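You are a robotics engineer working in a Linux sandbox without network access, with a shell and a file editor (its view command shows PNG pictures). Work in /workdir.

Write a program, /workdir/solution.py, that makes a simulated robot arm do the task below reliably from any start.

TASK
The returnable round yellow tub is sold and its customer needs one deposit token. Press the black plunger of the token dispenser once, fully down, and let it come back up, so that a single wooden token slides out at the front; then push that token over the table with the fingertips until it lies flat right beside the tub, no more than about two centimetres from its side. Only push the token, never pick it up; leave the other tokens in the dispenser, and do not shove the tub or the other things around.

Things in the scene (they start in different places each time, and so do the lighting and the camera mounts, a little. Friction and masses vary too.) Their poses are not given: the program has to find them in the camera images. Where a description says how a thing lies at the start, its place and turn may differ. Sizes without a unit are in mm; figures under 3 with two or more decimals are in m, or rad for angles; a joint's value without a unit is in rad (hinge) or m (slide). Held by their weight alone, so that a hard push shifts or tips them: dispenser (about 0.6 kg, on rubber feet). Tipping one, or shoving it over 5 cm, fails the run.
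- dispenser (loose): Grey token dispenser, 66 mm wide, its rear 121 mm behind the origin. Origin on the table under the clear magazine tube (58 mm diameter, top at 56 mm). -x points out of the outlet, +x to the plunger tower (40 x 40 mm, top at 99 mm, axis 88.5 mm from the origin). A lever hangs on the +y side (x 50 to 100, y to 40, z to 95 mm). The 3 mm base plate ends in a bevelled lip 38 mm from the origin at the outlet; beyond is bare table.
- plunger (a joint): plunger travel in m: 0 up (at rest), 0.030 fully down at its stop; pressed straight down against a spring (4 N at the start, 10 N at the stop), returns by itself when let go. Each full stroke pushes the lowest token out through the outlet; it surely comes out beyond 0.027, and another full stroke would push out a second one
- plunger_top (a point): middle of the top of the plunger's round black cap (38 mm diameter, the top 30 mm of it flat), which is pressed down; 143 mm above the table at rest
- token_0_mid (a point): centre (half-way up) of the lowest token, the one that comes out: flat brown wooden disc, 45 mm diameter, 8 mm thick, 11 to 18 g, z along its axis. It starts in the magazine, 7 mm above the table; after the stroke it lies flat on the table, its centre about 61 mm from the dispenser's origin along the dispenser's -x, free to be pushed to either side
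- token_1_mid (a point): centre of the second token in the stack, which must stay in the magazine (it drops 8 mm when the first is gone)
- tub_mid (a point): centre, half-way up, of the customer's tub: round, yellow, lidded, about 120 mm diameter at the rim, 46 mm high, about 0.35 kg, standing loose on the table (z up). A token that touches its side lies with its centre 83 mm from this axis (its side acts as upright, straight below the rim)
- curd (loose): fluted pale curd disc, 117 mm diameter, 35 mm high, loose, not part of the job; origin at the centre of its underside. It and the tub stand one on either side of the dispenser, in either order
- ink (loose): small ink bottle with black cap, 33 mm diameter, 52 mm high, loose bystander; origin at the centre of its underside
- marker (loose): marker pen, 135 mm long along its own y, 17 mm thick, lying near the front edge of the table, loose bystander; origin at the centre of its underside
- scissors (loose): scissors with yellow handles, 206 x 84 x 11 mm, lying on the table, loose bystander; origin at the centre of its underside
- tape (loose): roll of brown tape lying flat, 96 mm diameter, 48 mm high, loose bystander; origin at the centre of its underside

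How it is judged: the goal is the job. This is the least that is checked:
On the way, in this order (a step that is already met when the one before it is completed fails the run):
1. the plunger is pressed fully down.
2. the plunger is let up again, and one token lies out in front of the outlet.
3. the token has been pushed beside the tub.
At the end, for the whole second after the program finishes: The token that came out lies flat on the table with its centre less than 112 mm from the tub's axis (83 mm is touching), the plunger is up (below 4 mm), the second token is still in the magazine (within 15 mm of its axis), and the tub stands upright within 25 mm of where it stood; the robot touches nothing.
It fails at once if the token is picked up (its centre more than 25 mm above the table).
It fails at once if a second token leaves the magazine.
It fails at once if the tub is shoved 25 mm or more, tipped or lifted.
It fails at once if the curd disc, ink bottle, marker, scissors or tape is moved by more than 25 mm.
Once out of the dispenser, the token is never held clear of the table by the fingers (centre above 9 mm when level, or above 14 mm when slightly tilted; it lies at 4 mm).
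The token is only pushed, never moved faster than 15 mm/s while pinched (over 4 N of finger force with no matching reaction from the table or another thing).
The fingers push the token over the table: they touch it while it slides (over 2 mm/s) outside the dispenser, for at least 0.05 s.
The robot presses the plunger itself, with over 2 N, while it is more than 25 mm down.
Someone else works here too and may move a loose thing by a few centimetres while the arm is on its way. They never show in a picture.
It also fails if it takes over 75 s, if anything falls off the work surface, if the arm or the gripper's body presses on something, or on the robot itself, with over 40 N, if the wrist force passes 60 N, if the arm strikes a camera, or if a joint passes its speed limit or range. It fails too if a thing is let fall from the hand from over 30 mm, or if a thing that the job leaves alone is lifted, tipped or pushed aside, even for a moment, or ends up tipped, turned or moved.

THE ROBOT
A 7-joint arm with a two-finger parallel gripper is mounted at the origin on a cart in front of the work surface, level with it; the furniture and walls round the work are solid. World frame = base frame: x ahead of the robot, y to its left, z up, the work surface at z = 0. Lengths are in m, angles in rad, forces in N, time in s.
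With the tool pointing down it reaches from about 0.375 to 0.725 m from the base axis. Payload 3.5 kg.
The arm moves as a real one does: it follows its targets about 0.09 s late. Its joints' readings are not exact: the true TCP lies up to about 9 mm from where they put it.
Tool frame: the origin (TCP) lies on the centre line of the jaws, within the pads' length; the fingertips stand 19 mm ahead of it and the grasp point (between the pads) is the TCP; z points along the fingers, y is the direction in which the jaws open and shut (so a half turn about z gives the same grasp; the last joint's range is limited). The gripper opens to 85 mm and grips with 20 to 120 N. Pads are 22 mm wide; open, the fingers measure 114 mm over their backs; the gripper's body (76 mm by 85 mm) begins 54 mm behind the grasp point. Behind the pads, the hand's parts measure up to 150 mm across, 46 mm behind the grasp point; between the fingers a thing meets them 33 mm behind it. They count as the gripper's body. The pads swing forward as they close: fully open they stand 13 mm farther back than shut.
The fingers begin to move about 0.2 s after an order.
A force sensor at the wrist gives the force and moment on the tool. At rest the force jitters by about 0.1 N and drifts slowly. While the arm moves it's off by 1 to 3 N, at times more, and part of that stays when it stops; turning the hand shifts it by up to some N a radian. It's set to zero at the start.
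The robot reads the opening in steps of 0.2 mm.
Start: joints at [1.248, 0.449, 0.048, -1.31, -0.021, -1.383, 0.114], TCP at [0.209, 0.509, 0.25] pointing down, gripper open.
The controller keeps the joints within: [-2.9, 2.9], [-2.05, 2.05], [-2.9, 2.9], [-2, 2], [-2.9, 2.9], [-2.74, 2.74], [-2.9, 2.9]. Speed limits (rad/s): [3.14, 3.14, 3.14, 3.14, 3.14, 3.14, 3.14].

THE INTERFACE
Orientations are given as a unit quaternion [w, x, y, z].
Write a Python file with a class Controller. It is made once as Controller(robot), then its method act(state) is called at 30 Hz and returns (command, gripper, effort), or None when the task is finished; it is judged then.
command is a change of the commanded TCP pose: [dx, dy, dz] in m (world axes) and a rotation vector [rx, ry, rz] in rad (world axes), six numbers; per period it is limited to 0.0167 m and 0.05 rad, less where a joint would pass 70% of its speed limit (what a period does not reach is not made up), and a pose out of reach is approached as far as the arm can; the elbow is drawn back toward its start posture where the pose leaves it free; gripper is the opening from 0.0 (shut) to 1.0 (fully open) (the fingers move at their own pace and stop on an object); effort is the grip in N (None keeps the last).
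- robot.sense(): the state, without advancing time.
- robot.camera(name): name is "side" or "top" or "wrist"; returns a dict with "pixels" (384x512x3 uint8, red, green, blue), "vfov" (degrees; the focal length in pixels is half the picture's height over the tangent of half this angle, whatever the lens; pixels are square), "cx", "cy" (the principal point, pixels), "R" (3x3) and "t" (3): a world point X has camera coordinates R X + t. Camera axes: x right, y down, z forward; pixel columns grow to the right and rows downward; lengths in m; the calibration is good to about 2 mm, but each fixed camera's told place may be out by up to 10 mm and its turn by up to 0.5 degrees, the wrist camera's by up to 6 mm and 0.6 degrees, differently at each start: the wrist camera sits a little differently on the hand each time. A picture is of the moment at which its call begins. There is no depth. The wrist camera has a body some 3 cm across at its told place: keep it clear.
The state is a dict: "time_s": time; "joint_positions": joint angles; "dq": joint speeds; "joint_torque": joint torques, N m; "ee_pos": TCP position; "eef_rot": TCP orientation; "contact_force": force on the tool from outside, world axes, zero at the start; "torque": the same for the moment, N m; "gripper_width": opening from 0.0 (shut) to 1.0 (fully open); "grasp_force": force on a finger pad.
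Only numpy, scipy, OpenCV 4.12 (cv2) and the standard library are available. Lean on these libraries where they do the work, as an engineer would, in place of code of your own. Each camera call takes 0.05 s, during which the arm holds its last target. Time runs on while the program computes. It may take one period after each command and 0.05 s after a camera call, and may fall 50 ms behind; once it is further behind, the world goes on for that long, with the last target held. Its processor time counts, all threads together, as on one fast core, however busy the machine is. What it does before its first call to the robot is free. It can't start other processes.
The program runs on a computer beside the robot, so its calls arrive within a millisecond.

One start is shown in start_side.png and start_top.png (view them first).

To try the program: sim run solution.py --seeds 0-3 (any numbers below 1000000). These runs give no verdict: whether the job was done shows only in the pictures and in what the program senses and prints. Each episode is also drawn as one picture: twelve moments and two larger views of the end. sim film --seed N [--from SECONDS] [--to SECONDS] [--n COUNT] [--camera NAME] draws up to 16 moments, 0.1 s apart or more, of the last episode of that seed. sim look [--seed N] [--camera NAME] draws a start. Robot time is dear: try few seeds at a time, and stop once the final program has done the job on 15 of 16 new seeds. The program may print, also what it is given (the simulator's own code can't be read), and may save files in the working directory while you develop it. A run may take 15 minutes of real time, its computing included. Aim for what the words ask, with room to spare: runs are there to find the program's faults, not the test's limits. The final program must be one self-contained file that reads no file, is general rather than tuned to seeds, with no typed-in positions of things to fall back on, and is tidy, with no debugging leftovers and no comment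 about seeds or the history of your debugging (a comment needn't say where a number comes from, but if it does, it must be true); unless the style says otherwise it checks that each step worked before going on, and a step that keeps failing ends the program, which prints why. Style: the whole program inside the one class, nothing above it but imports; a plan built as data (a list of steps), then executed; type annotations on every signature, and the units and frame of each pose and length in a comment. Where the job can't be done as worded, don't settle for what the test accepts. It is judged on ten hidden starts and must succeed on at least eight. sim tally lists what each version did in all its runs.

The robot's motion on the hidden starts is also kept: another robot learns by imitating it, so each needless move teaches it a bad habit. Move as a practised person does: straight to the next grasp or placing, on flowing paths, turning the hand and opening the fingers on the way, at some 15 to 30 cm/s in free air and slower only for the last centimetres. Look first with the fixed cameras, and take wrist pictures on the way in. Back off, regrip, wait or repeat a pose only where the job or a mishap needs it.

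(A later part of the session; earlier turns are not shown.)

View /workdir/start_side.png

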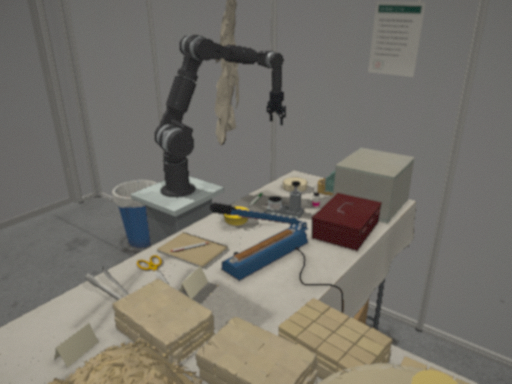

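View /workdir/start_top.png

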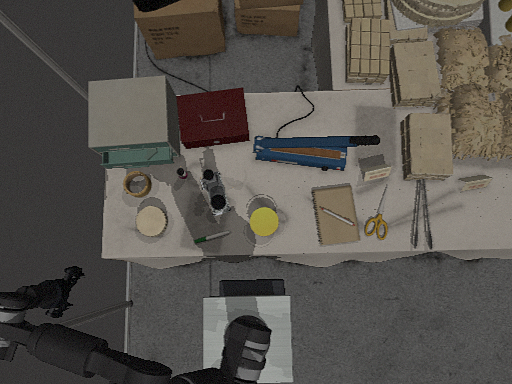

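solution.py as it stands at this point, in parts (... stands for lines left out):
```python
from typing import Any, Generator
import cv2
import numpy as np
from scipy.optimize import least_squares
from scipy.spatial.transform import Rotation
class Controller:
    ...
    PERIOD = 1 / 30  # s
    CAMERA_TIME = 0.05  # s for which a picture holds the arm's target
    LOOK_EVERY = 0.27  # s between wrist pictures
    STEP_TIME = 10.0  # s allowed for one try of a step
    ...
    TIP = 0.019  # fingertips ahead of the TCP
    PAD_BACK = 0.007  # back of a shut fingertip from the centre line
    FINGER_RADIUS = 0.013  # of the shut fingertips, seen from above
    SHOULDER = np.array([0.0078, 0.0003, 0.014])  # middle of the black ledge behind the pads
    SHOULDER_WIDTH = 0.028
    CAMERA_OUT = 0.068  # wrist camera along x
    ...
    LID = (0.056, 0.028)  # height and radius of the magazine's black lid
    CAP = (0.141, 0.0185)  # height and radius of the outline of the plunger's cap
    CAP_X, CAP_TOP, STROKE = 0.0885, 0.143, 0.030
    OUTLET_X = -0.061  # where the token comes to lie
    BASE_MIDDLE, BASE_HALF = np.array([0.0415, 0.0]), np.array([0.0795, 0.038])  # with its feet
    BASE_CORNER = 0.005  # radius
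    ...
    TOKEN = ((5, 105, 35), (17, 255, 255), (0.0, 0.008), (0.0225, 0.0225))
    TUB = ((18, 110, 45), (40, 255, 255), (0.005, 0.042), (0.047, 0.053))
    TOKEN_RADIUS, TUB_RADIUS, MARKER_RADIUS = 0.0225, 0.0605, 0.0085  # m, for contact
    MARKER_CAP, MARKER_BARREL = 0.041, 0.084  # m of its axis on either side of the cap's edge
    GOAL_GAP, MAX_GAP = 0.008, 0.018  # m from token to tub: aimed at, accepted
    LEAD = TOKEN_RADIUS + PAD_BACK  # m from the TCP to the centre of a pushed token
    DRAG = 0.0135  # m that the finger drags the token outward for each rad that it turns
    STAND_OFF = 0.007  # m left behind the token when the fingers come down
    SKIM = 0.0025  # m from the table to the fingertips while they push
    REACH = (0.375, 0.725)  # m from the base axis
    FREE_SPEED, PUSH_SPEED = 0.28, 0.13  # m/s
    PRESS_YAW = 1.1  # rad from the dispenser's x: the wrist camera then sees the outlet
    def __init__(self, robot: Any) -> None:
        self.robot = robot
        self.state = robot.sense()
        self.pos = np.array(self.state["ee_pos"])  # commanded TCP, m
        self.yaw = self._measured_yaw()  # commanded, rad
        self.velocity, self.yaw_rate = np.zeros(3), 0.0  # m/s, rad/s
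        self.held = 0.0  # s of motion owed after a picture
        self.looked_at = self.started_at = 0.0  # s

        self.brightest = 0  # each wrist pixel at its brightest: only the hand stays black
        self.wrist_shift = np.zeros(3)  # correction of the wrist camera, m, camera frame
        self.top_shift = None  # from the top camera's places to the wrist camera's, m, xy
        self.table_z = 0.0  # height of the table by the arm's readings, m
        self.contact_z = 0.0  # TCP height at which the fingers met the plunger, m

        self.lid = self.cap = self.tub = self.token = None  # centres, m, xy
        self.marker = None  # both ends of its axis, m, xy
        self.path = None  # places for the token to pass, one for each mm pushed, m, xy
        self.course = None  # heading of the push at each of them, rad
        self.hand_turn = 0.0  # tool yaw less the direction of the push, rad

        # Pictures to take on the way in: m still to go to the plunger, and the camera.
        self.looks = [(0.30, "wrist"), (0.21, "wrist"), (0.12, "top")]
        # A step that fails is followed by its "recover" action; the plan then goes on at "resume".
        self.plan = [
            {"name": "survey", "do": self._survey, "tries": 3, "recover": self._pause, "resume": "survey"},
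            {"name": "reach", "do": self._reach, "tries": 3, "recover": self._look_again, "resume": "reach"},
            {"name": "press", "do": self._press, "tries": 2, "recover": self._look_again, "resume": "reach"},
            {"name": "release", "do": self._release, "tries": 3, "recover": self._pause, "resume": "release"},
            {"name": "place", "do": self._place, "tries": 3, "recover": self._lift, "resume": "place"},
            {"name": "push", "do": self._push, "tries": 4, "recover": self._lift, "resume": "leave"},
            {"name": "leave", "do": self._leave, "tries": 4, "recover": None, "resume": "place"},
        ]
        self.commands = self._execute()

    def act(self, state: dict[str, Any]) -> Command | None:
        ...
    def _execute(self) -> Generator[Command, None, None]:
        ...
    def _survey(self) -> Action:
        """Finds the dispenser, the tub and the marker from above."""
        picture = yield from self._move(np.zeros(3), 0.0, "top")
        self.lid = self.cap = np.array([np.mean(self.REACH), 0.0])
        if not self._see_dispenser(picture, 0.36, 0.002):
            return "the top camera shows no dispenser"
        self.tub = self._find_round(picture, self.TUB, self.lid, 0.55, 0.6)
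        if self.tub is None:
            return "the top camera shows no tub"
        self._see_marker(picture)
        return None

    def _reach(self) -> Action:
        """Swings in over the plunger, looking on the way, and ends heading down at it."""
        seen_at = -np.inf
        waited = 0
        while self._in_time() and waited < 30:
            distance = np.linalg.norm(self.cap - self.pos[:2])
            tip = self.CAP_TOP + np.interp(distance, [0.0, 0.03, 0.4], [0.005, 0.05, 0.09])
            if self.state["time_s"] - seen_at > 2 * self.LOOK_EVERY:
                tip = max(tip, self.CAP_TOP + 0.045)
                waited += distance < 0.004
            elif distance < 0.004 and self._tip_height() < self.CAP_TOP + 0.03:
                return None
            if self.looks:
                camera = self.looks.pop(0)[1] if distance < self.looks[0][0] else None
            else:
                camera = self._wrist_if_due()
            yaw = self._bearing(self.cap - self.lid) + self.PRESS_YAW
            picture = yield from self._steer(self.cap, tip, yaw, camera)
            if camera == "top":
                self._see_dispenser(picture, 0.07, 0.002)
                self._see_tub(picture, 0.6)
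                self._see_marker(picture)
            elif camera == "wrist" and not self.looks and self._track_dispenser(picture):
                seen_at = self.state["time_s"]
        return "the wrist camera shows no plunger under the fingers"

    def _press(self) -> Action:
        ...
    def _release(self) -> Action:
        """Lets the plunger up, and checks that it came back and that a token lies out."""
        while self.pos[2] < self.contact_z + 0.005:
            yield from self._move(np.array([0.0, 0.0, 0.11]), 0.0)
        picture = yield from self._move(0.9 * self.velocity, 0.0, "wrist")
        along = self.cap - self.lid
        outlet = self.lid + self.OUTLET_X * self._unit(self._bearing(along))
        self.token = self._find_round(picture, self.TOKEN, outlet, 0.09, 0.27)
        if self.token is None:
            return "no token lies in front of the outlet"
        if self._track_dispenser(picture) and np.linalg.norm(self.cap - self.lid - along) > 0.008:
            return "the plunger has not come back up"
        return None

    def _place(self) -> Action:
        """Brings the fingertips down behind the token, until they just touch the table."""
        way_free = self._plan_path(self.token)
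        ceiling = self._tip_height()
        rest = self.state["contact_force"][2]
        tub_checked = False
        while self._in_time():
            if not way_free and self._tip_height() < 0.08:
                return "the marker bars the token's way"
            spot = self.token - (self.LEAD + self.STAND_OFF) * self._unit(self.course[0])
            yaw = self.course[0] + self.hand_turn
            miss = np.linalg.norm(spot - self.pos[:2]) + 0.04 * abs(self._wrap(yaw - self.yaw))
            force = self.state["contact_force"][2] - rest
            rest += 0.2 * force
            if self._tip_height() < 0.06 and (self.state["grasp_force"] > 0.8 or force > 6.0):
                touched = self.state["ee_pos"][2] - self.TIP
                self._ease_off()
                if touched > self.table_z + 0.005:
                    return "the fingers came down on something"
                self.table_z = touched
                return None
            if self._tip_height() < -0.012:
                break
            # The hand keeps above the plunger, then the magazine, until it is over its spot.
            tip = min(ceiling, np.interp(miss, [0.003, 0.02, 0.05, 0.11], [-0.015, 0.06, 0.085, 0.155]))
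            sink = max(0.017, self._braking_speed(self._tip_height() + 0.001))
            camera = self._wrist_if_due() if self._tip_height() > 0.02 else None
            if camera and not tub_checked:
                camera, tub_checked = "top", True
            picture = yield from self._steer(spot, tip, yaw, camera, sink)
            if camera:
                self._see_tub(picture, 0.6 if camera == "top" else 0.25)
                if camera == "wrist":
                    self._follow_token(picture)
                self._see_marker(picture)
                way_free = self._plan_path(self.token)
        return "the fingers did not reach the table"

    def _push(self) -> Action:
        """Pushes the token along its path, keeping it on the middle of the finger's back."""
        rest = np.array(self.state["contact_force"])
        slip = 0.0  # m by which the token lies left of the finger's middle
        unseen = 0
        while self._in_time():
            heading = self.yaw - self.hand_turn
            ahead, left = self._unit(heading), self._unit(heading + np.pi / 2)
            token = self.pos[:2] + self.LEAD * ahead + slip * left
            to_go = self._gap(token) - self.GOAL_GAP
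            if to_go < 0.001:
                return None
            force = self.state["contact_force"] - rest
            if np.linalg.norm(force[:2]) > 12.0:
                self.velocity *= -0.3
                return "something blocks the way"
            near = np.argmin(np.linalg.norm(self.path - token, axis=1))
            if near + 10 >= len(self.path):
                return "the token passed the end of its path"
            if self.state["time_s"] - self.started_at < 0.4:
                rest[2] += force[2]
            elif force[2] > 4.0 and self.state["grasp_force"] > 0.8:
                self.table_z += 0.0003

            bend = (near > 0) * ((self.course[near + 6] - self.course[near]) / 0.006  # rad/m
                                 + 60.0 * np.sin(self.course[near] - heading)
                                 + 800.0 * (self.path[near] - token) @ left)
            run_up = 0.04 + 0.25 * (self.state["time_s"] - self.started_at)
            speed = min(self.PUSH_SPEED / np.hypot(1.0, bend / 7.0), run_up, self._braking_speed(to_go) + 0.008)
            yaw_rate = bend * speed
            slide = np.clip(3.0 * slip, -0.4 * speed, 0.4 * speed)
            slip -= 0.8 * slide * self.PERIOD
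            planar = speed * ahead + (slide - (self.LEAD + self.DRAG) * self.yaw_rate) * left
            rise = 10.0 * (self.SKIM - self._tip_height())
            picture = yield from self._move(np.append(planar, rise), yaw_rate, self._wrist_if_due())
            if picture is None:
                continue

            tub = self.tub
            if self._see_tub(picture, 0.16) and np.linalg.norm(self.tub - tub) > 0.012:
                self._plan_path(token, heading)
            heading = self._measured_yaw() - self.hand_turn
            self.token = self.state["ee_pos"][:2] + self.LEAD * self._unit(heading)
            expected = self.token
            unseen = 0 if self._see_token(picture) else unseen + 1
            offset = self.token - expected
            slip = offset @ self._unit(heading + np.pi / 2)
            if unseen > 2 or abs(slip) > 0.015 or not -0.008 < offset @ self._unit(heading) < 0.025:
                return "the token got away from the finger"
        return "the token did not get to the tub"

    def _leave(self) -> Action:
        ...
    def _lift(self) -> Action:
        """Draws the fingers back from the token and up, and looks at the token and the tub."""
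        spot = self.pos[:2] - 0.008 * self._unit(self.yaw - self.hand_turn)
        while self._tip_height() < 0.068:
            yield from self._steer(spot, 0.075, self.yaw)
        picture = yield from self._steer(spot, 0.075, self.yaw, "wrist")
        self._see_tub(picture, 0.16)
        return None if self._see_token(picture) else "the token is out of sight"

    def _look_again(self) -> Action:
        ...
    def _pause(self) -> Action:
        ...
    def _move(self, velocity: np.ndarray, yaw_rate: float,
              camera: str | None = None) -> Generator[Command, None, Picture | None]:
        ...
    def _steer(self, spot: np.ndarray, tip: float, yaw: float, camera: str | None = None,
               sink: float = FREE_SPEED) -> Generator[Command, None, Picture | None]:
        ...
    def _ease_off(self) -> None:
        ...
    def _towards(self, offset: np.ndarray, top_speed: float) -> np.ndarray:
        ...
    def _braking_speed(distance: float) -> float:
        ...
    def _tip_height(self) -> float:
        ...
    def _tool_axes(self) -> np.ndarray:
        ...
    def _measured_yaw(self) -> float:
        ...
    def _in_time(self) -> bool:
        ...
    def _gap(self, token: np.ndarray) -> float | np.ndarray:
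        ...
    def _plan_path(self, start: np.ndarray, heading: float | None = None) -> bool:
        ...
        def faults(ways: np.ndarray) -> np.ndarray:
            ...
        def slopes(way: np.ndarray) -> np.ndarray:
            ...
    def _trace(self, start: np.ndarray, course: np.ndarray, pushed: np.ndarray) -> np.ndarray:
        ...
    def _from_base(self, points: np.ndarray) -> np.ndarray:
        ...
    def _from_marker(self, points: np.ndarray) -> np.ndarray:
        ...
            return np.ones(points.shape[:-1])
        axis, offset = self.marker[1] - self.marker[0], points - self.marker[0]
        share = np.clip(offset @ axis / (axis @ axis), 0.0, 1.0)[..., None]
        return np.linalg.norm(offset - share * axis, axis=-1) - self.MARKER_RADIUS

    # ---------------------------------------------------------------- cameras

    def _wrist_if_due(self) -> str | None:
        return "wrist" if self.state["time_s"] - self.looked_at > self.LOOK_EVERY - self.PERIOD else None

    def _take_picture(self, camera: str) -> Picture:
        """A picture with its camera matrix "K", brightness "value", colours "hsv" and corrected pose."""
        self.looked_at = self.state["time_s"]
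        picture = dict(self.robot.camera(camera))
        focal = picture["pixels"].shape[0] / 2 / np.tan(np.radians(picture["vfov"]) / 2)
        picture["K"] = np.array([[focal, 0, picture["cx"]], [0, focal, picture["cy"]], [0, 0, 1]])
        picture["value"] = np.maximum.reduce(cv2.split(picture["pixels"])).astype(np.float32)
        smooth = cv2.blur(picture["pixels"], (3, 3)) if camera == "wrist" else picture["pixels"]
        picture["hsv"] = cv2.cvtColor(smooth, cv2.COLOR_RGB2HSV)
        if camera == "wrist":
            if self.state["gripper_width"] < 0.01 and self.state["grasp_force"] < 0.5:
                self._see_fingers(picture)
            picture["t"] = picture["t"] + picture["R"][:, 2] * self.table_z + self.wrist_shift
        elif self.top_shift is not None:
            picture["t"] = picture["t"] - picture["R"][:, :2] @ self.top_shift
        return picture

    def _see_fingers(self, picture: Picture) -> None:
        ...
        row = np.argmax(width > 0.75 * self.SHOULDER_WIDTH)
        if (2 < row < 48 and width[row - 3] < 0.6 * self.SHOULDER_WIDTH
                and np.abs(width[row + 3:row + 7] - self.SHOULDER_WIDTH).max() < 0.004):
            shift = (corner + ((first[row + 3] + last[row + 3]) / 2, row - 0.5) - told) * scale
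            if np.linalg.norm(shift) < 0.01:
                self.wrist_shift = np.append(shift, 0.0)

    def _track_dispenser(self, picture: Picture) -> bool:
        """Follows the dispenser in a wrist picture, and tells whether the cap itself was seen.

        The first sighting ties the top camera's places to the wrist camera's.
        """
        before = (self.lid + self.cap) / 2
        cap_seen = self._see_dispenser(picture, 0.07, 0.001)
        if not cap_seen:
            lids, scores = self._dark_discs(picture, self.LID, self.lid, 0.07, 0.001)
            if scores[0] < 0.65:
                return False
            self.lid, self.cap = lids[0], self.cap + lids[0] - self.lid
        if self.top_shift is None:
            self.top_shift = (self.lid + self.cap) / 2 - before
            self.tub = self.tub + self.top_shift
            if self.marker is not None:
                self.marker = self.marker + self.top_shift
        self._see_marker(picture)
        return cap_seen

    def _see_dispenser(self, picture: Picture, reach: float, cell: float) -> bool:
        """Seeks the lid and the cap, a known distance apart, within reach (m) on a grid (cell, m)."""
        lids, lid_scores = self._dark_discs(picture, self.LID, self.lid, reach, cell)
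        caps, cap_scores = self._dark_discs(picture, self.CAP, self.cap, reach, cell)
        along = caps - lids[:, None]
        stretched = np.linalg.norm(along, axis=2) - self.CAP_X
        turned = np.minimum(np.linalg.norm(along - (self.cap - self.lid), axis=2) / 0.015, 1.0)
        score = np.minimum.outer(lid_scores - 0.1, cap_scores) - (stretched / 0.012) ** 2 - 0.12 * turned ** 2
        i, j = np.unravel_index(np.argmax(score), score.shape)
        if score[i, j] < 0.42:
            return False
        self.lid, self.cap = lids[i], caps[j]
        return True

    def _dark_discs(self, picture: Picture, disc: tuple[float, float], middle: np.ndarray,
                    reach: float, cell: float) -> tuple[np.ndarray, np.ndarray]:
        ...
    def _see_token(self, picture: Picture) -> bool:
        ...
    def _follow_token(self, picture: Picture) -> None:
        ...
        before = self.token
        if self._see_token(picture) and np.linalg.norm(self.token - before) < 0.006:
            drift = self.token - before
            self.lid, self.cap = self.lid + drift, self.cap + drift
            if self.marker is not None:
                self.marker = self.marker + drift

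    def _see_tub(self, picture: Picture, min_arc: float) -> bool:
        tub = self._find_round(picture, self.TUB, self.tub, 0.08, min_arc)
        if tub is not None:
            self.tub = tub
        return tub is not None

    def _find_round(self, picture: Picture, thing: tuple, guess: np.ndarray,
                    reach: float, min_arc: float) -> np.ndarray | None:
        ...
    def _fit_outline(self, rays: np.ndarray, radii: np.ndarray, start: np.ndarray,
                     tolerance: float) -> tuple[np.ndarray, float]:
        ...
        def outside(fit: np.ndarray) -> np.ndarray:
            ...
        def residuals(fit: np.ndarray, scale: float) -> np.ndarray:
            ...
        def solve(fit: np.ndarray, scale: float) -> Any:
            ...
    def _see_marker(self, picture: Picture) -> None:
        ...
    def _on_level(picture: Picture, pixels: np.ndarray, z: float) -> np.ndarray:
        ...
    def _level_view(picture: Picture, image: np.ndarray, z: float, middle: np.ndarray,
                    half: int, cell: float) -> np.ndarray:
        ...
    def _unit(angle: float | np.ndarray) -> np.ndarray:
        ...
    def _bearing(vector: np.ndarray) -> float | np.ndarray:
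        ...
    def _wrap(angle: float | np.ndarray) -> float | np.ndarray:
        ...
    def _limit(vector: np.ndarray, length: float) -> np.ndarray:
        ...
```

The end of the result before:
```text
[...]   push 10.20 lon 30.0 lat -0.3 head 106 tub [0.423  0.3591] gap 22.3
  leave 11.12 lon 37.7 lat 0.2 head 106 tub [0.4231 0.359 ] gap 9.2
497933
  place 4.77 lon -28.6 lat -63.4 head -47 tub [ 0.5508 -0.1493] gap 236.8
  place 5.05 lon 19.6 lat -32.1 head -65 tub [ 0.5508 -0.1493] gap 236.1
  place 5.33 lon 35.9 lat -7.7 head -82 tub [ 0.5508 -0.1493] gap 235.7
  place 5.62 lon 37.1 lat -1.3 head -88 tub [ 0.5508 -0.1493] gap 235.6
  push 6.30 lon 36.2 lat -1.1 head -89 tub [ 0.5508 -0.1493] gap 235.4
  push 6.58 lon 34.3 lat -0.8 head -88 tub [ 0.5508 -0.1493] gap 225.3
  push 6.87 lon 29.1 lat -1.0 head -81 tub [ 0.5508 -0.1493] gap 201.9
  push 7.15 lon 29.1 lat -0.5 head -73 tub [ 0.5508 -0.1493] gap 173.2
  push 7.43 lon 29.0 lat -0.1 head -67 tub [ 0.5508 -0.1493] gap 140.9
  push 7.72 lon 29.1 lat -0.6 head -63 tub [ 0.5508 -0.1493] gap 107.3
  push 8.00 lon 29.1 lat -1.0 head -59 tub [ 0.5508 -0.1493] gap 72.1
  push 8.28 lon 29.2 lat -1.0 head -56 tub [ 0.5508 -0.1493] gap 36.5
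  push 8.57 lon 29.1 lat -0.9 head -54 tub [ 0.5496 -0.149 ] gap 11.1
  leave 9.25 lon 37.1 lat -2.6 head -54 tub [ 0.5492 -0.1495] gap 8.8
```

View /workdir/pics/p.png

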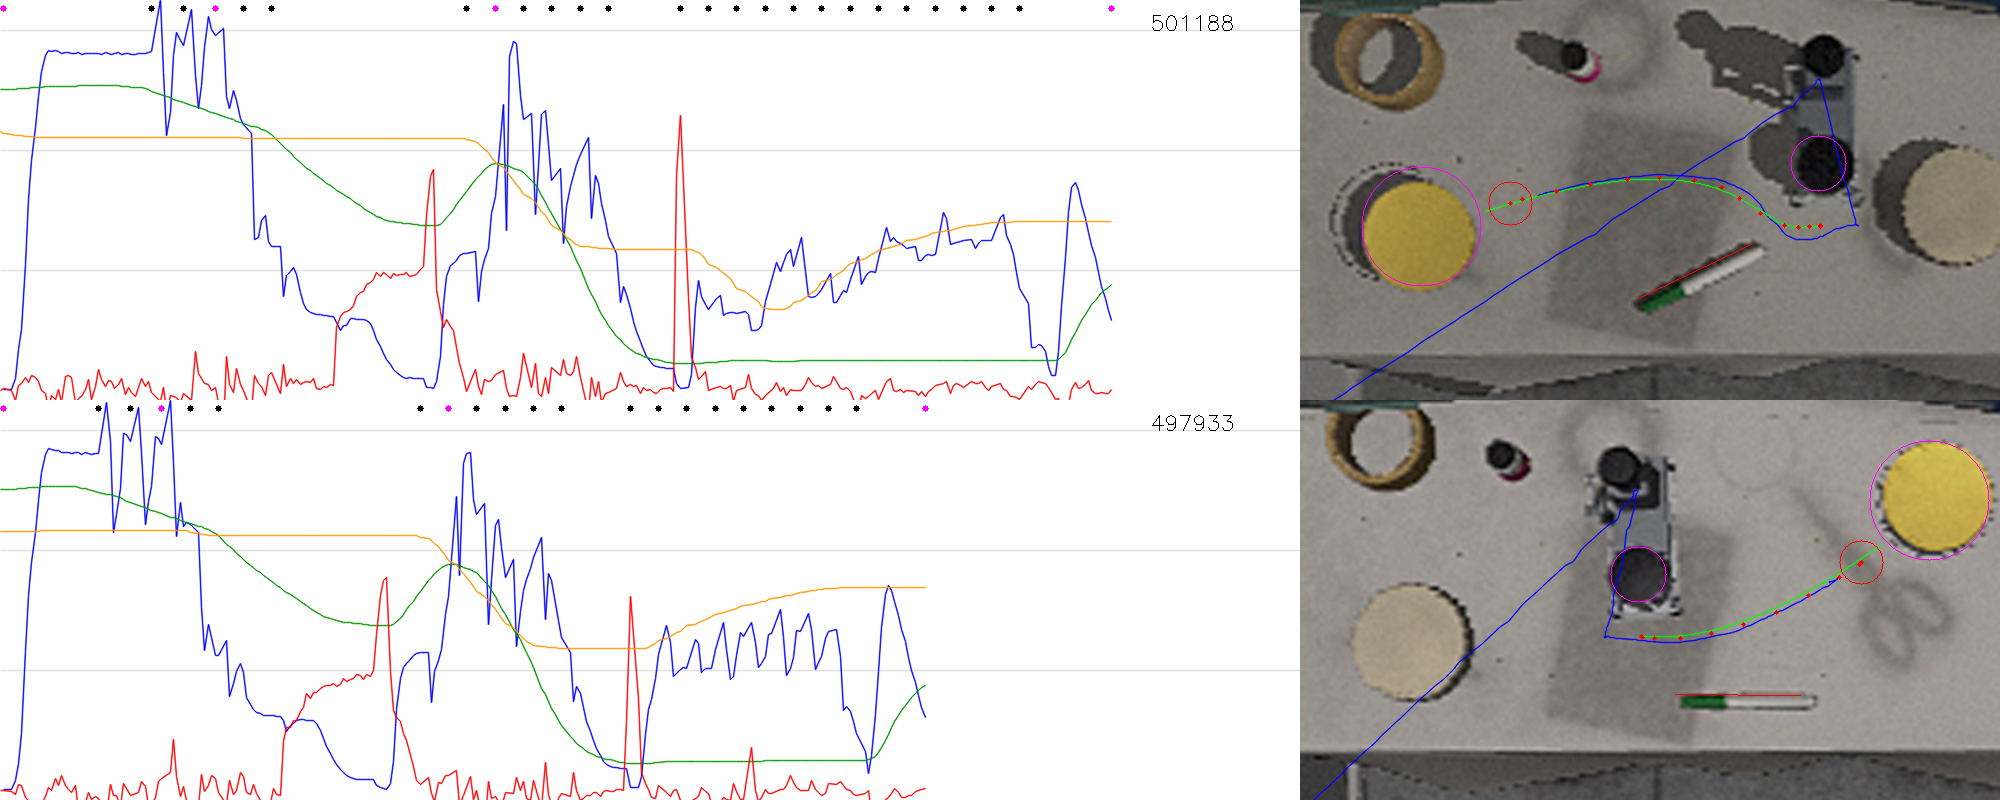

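```bash
cd /workdir; python3 - <<'E'
s=open('solution.py').read()
def rep(a,b):
    global s
    assert s.count(a)==1,a
    s=s.replace(a,b)
def block(a,b,new):
    global s
    i=s.index(a); j=s.index(b,i); s=s[:i]+new+s[j:]
rep('''        # Pictures to take on the way in: m still to go to the plunger, and the camera.
        self.looks = [(0.30, "wrist"), (0.21, "wrist"), (0.12, "top")]
''','')
rep('''        self.top_shift = None''','''        self.surveyed_lid = None  # where the top camera first saw the lid, m, xy
        self.top_shift = None''')
rep('''        self.tub = self._find_round(picture, self.TUB, self.lid''','''        self.surveyed_lid = self.lid
        self.tub = self._find_round(picture, self.TUB, self.lid''')
rep('''        waited = 0
''','''        lid_seen = False
        waited = 0
''')
block('''            if self.looks:''','''        return "the wrist camera shows no plunger''','''            camera = self._next_camera(lid_seen and self.top_shift is None) if distance < 0.25 else None
            yaw = self._bearing(self.cap - self.lid) + self.PRESS_YAW
            picture = yield from self._steer(self.cap, tip, yaw, camera)
            if camera == "top":
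                self._tie_cameras(picture)
            elif camera == "wrist" and distance < 0.13:
                if self._see_dispenser(picture, 0.09, 0.001):
                    lid_seen, seen_at = True, self.state["time_s"]
                elif self._see_lid(picture):
                    lid_seen = True
                if self.top_shift is not None:
                    self._see_marker(picture)
''')
rep('''            elif distance < 0.004 and self._tip_height() < self.CAP_TOP + 0.03:''','''            elif distance < 0.004 and self._tip_height() < self.CAP_TOP + 0.03 and self.top_shift is not None:''')
rep('''        if self._track_dispenser(picture) and np.linalg''','''        self._see_marker(picture)
        if self._see_dispenser(picture, 0.02, 0.001) and np.linalg''')
block('''            camera = self._wrist_if_due() if self._tip_height() > 0.02''','''            picture = yield from self._steer(spot, tip, yaw, camera, sink)''','''            camera = self._next_camera(not tub_checked) if self._tip_height() > 0.02 else None
            tub_checked |= camera == "top"
''')
rep('''                self._see_tub(picture, 0.6 if camera == "top" else 0.25)
''','''                self._see_tub(picture)
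''')
rep('''        unseen = 0
        while''','''        unseen = 0
        tub_checked = self._gap(self.token) < 0.08
        while''')
block('''            picture = yield from self._move(np.append(planar, rise)''','''            heading = self._measured_yaw() - self.hand_turn''','''            camera = self._next_camera(to_go < 0.09 and not tub_checked)
            picture = yield from self._move(np.append(planar, rise), yaw_rate, camera)
            if camera:
                tub = self.tub
                tub_seen = self._see_tub(picture)
                tub_checked |= tub_seen or camera == "top"
                if np.linalg.norm(self.tub - tub) > 0.012:
                    self._plan_path(token, heading)
            if camera != "wrist":
                continue

''')
rep("self._see_tub(picture, 0.16)\n        return None if","self._see_tub(picture)\n        return None if")
block('''    def _wrist_if_due''','''    def _take_picture''','''    def _next_camera(self, top_wanted: bool) -> str | None:
        """The wrist camera at a steady beat; the top camera, if wanted, between two beats."""
        waited = self.state["time_s"] - self.looked_at + self.PERIOD
        if waited > self.LOOK_EVERY:
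            return "wrist"
        return "top" if top_wanted and waited > self.LOOK_EVERY / 2 else None

''')
rep('''        self.looked_at = self.state["time_s"]
        picture = dict(self.robot.camera(camera))
''','''        picture = dict(self.robot.camera(camera), name=camera)
''')
rep('''        if camera == "wrist":
            if self.state["gripper_width"]''','''        if camera == "wrist":
            self.looked_at = self.state["time_s"]
            if self.state["gripper_width"]''')
block('''    def _track_dispenser''','''    def _see_dispenser''','''    def _tie_cameras(self, picture: Picture) -> None:
        """Brings the top camera's places into line with the wrist camera's, by the lid that both saw."""
        lids, scores = self._dark_discs(picture, self.LID, self.lid, 0.035, 0.002)
        moved = scores[0] > 0.65 and np.linalg.norm(lids[0] - self.surveyed_lid) > 0.008
        self.top_shift = self.lid - (lids[0] if moved else self.surveyed_lid)
        self.tub = self.tub + self.top_shift
        if self.marker is not None:
            self.marker = self.marker + self.top_shift

    def _see_lid(self, picture: Picture) -> bool:
        """Follows the dispenser by its lid alone, for when the fingers hide the cap."""
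        lids, scores = self._dark_discs(picture, self.LID, self.lid, 0.09, 0.001)
        if scores[0] > 0.65:
            self.lid, self.cap = lids[0], self.cap + lids[0] - self.lid
        return scores[0] > 0.65

''')
rep('''    def _see_tub(self, picture: Picture, min_arc: float) -> bool:
        tub = self._find_round(picture, self.TUB, self.tub, 0.08, min_arc)''','''    def _see_tub(self, picture: Picture) -> bool:
        tub = self._find_round(picture, self.TUB, self.tub, 0.08, 0.45 if picture["name"] == "top" else 0.16)''')
open('solution.py','w').write(s)
E
cat >> dev_tail.py <<'E'
    def _tie_cameras(s,p):
        l,sc=s._dark_discs(p,s.LID,s.lid,0.035,0.002); s.ev.append('tie %.2f %s'%(sc[0],((l[0]-s.surveyed_lid)*1000).round()))
        super()._tie_cameras(p)
E
cat > inj.py <<'E'
_Dev=Controller
class Controller(_Dev):
    # emulate a co-worker: make the program's belief stale by about 4 cm
    def _survey(s):
        r=yield from super()._survey()
        k=int(s.n)%4; a=[0.5,2.2,3.8,5.3][k]; d=0.04*s._unit(a); rot=np.array([0,0.018*(-1)**k])
        s.lid=s.lid+d; s.surveyed_lid=s.lid; s.cap=s.cap+d+rot; s.ev.append('inj %s'%(d*1000).round()); return r
    def _push(s):
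        if not hasattr(s,'once'):
            s.once=1; d=s.tub-s.token; s.tub=s.tub+0.035*s._unit(s._bearing(d)+0.6*(-1)**int(s.n)); s._plan_path(s.token,s.course[0])
        return (yield from super()._push())
E
cat solution.py dev_tail.py inj.py > dev.py; sim run dev.py --seeds 0,1,9,12,14 2>&1 | grep -vE 'drawn|printed' | tee d/last.txt; sim tally | tail -2; python3 plot.py $(grep -oP 'ID \K\d+' d/last.txt)
```

View /workdir/pics/p.png

```text
seed 0: ran (10.83 s)
  peaks (forces smoothed over 0.04 s; joint_speed as a share of its limit): {'wrist_N': 18.36, 'joint_speed': 0.42}
    Done: the token lies 9 mm from the tub's side.
    ID 518185 | inj [-24.  32.] | survey 0.0 | tie 0.91 [ 22. -32.] | reach 2.7 | press 4.1 z4.8 | release 4.5 | place 6.5 z2.8 | push 8.8 z2.8 | leave 9.4
    shifts [3.5 5.1 0. ] [-4. -4.]
seed 1: ran (10.15 s)
  peaks (forces smoothed over 0.04 s; joint_speed as a share of its limit): {'wrist_N': 16.28, 'joint_speed': 0.5}
    Done: the token lies 10 mm from the tub's side.
    ID 480234 | inj [-32. -24.] | survey 0.0 | tie 0.88 [31. 24.] | reach 2.6 | press 3.9 z5.1 | release 4.3 | place 6.4 z3.1 | push 8.1 z3.1 | leave 8.8
    shifts [-2.7  4.2  0. ] [ 10. -16.]
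seed 9: ran (12.6 s)
  peaks (forces smoothed over 0.04 s; joint_speed as a share of its limit): {'wrist_N': 17.1, 'joint_speed': 0.45}
    reach failed: the wrist camera shows no plunger under the fingers
    Done: the token lies 7 mm from the tub's side.
    ID 511788 | inj [35. 19.] | survey 0.0 | tie 0.78 [-36. -18.] | reach 3.9 | reach 5.1 | press 6.6 z5.1 | release 7.0 | place 9.1 z3.0 | push 10.5 z3.0 | leave 11.2
    shifts [4.1 2.  0. ] [-8. -8.]
seed 12: ran (10.52 s)
  peaks (forces smoothed over 0.04 s; joint_speed as a share of its limit): {'wrist_N': 16.54, 'joint_speed': 0.47}
    Done: the token lies 8 mm from the tub's side.
    ID 504021 | inj [-24.  32.] | survey 0.0 | tie 0.87 [ 22. -33.] | reach 2.6 | press 4.0 z5.2 | release 4.4 | place 6.5 z3.4 | push 8.4 z3.4 | leave 9.1
    shifts [1.7 1.1 0. ] [  2. -10.]
seed 14: ran (14.7 s)
  peaks (forces smoothed over 0.04 s; joint_speed as a share of its limit): {'wrist_N': 18.28, 'joint_speed': 0.48}
    reach failed: the wrist camera shows no plunger under the fingers
    Done: the token lies 10 mm from the tub's side.
    ID 518400 | inj [35. 19.] | survey 0.0 | tie 0.90 [-35. -18.] | reach 4.5 | reach 5.7 | press 7.2 z5.0 | release 7.6 | place 9.6 z3.1 | push 12.6 z3.1 | leave 13.3
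    shifts [2.8 4.2 0. ] [  0. -16.]
5 run
version 10, dev.py: 5 runs, on seeds 0-1,9,12,14; peak wrist force 18 N, highest fall 1 mm, largest shift of a thing to be left alone 8 mm
The program as it stands hasn't run.
```

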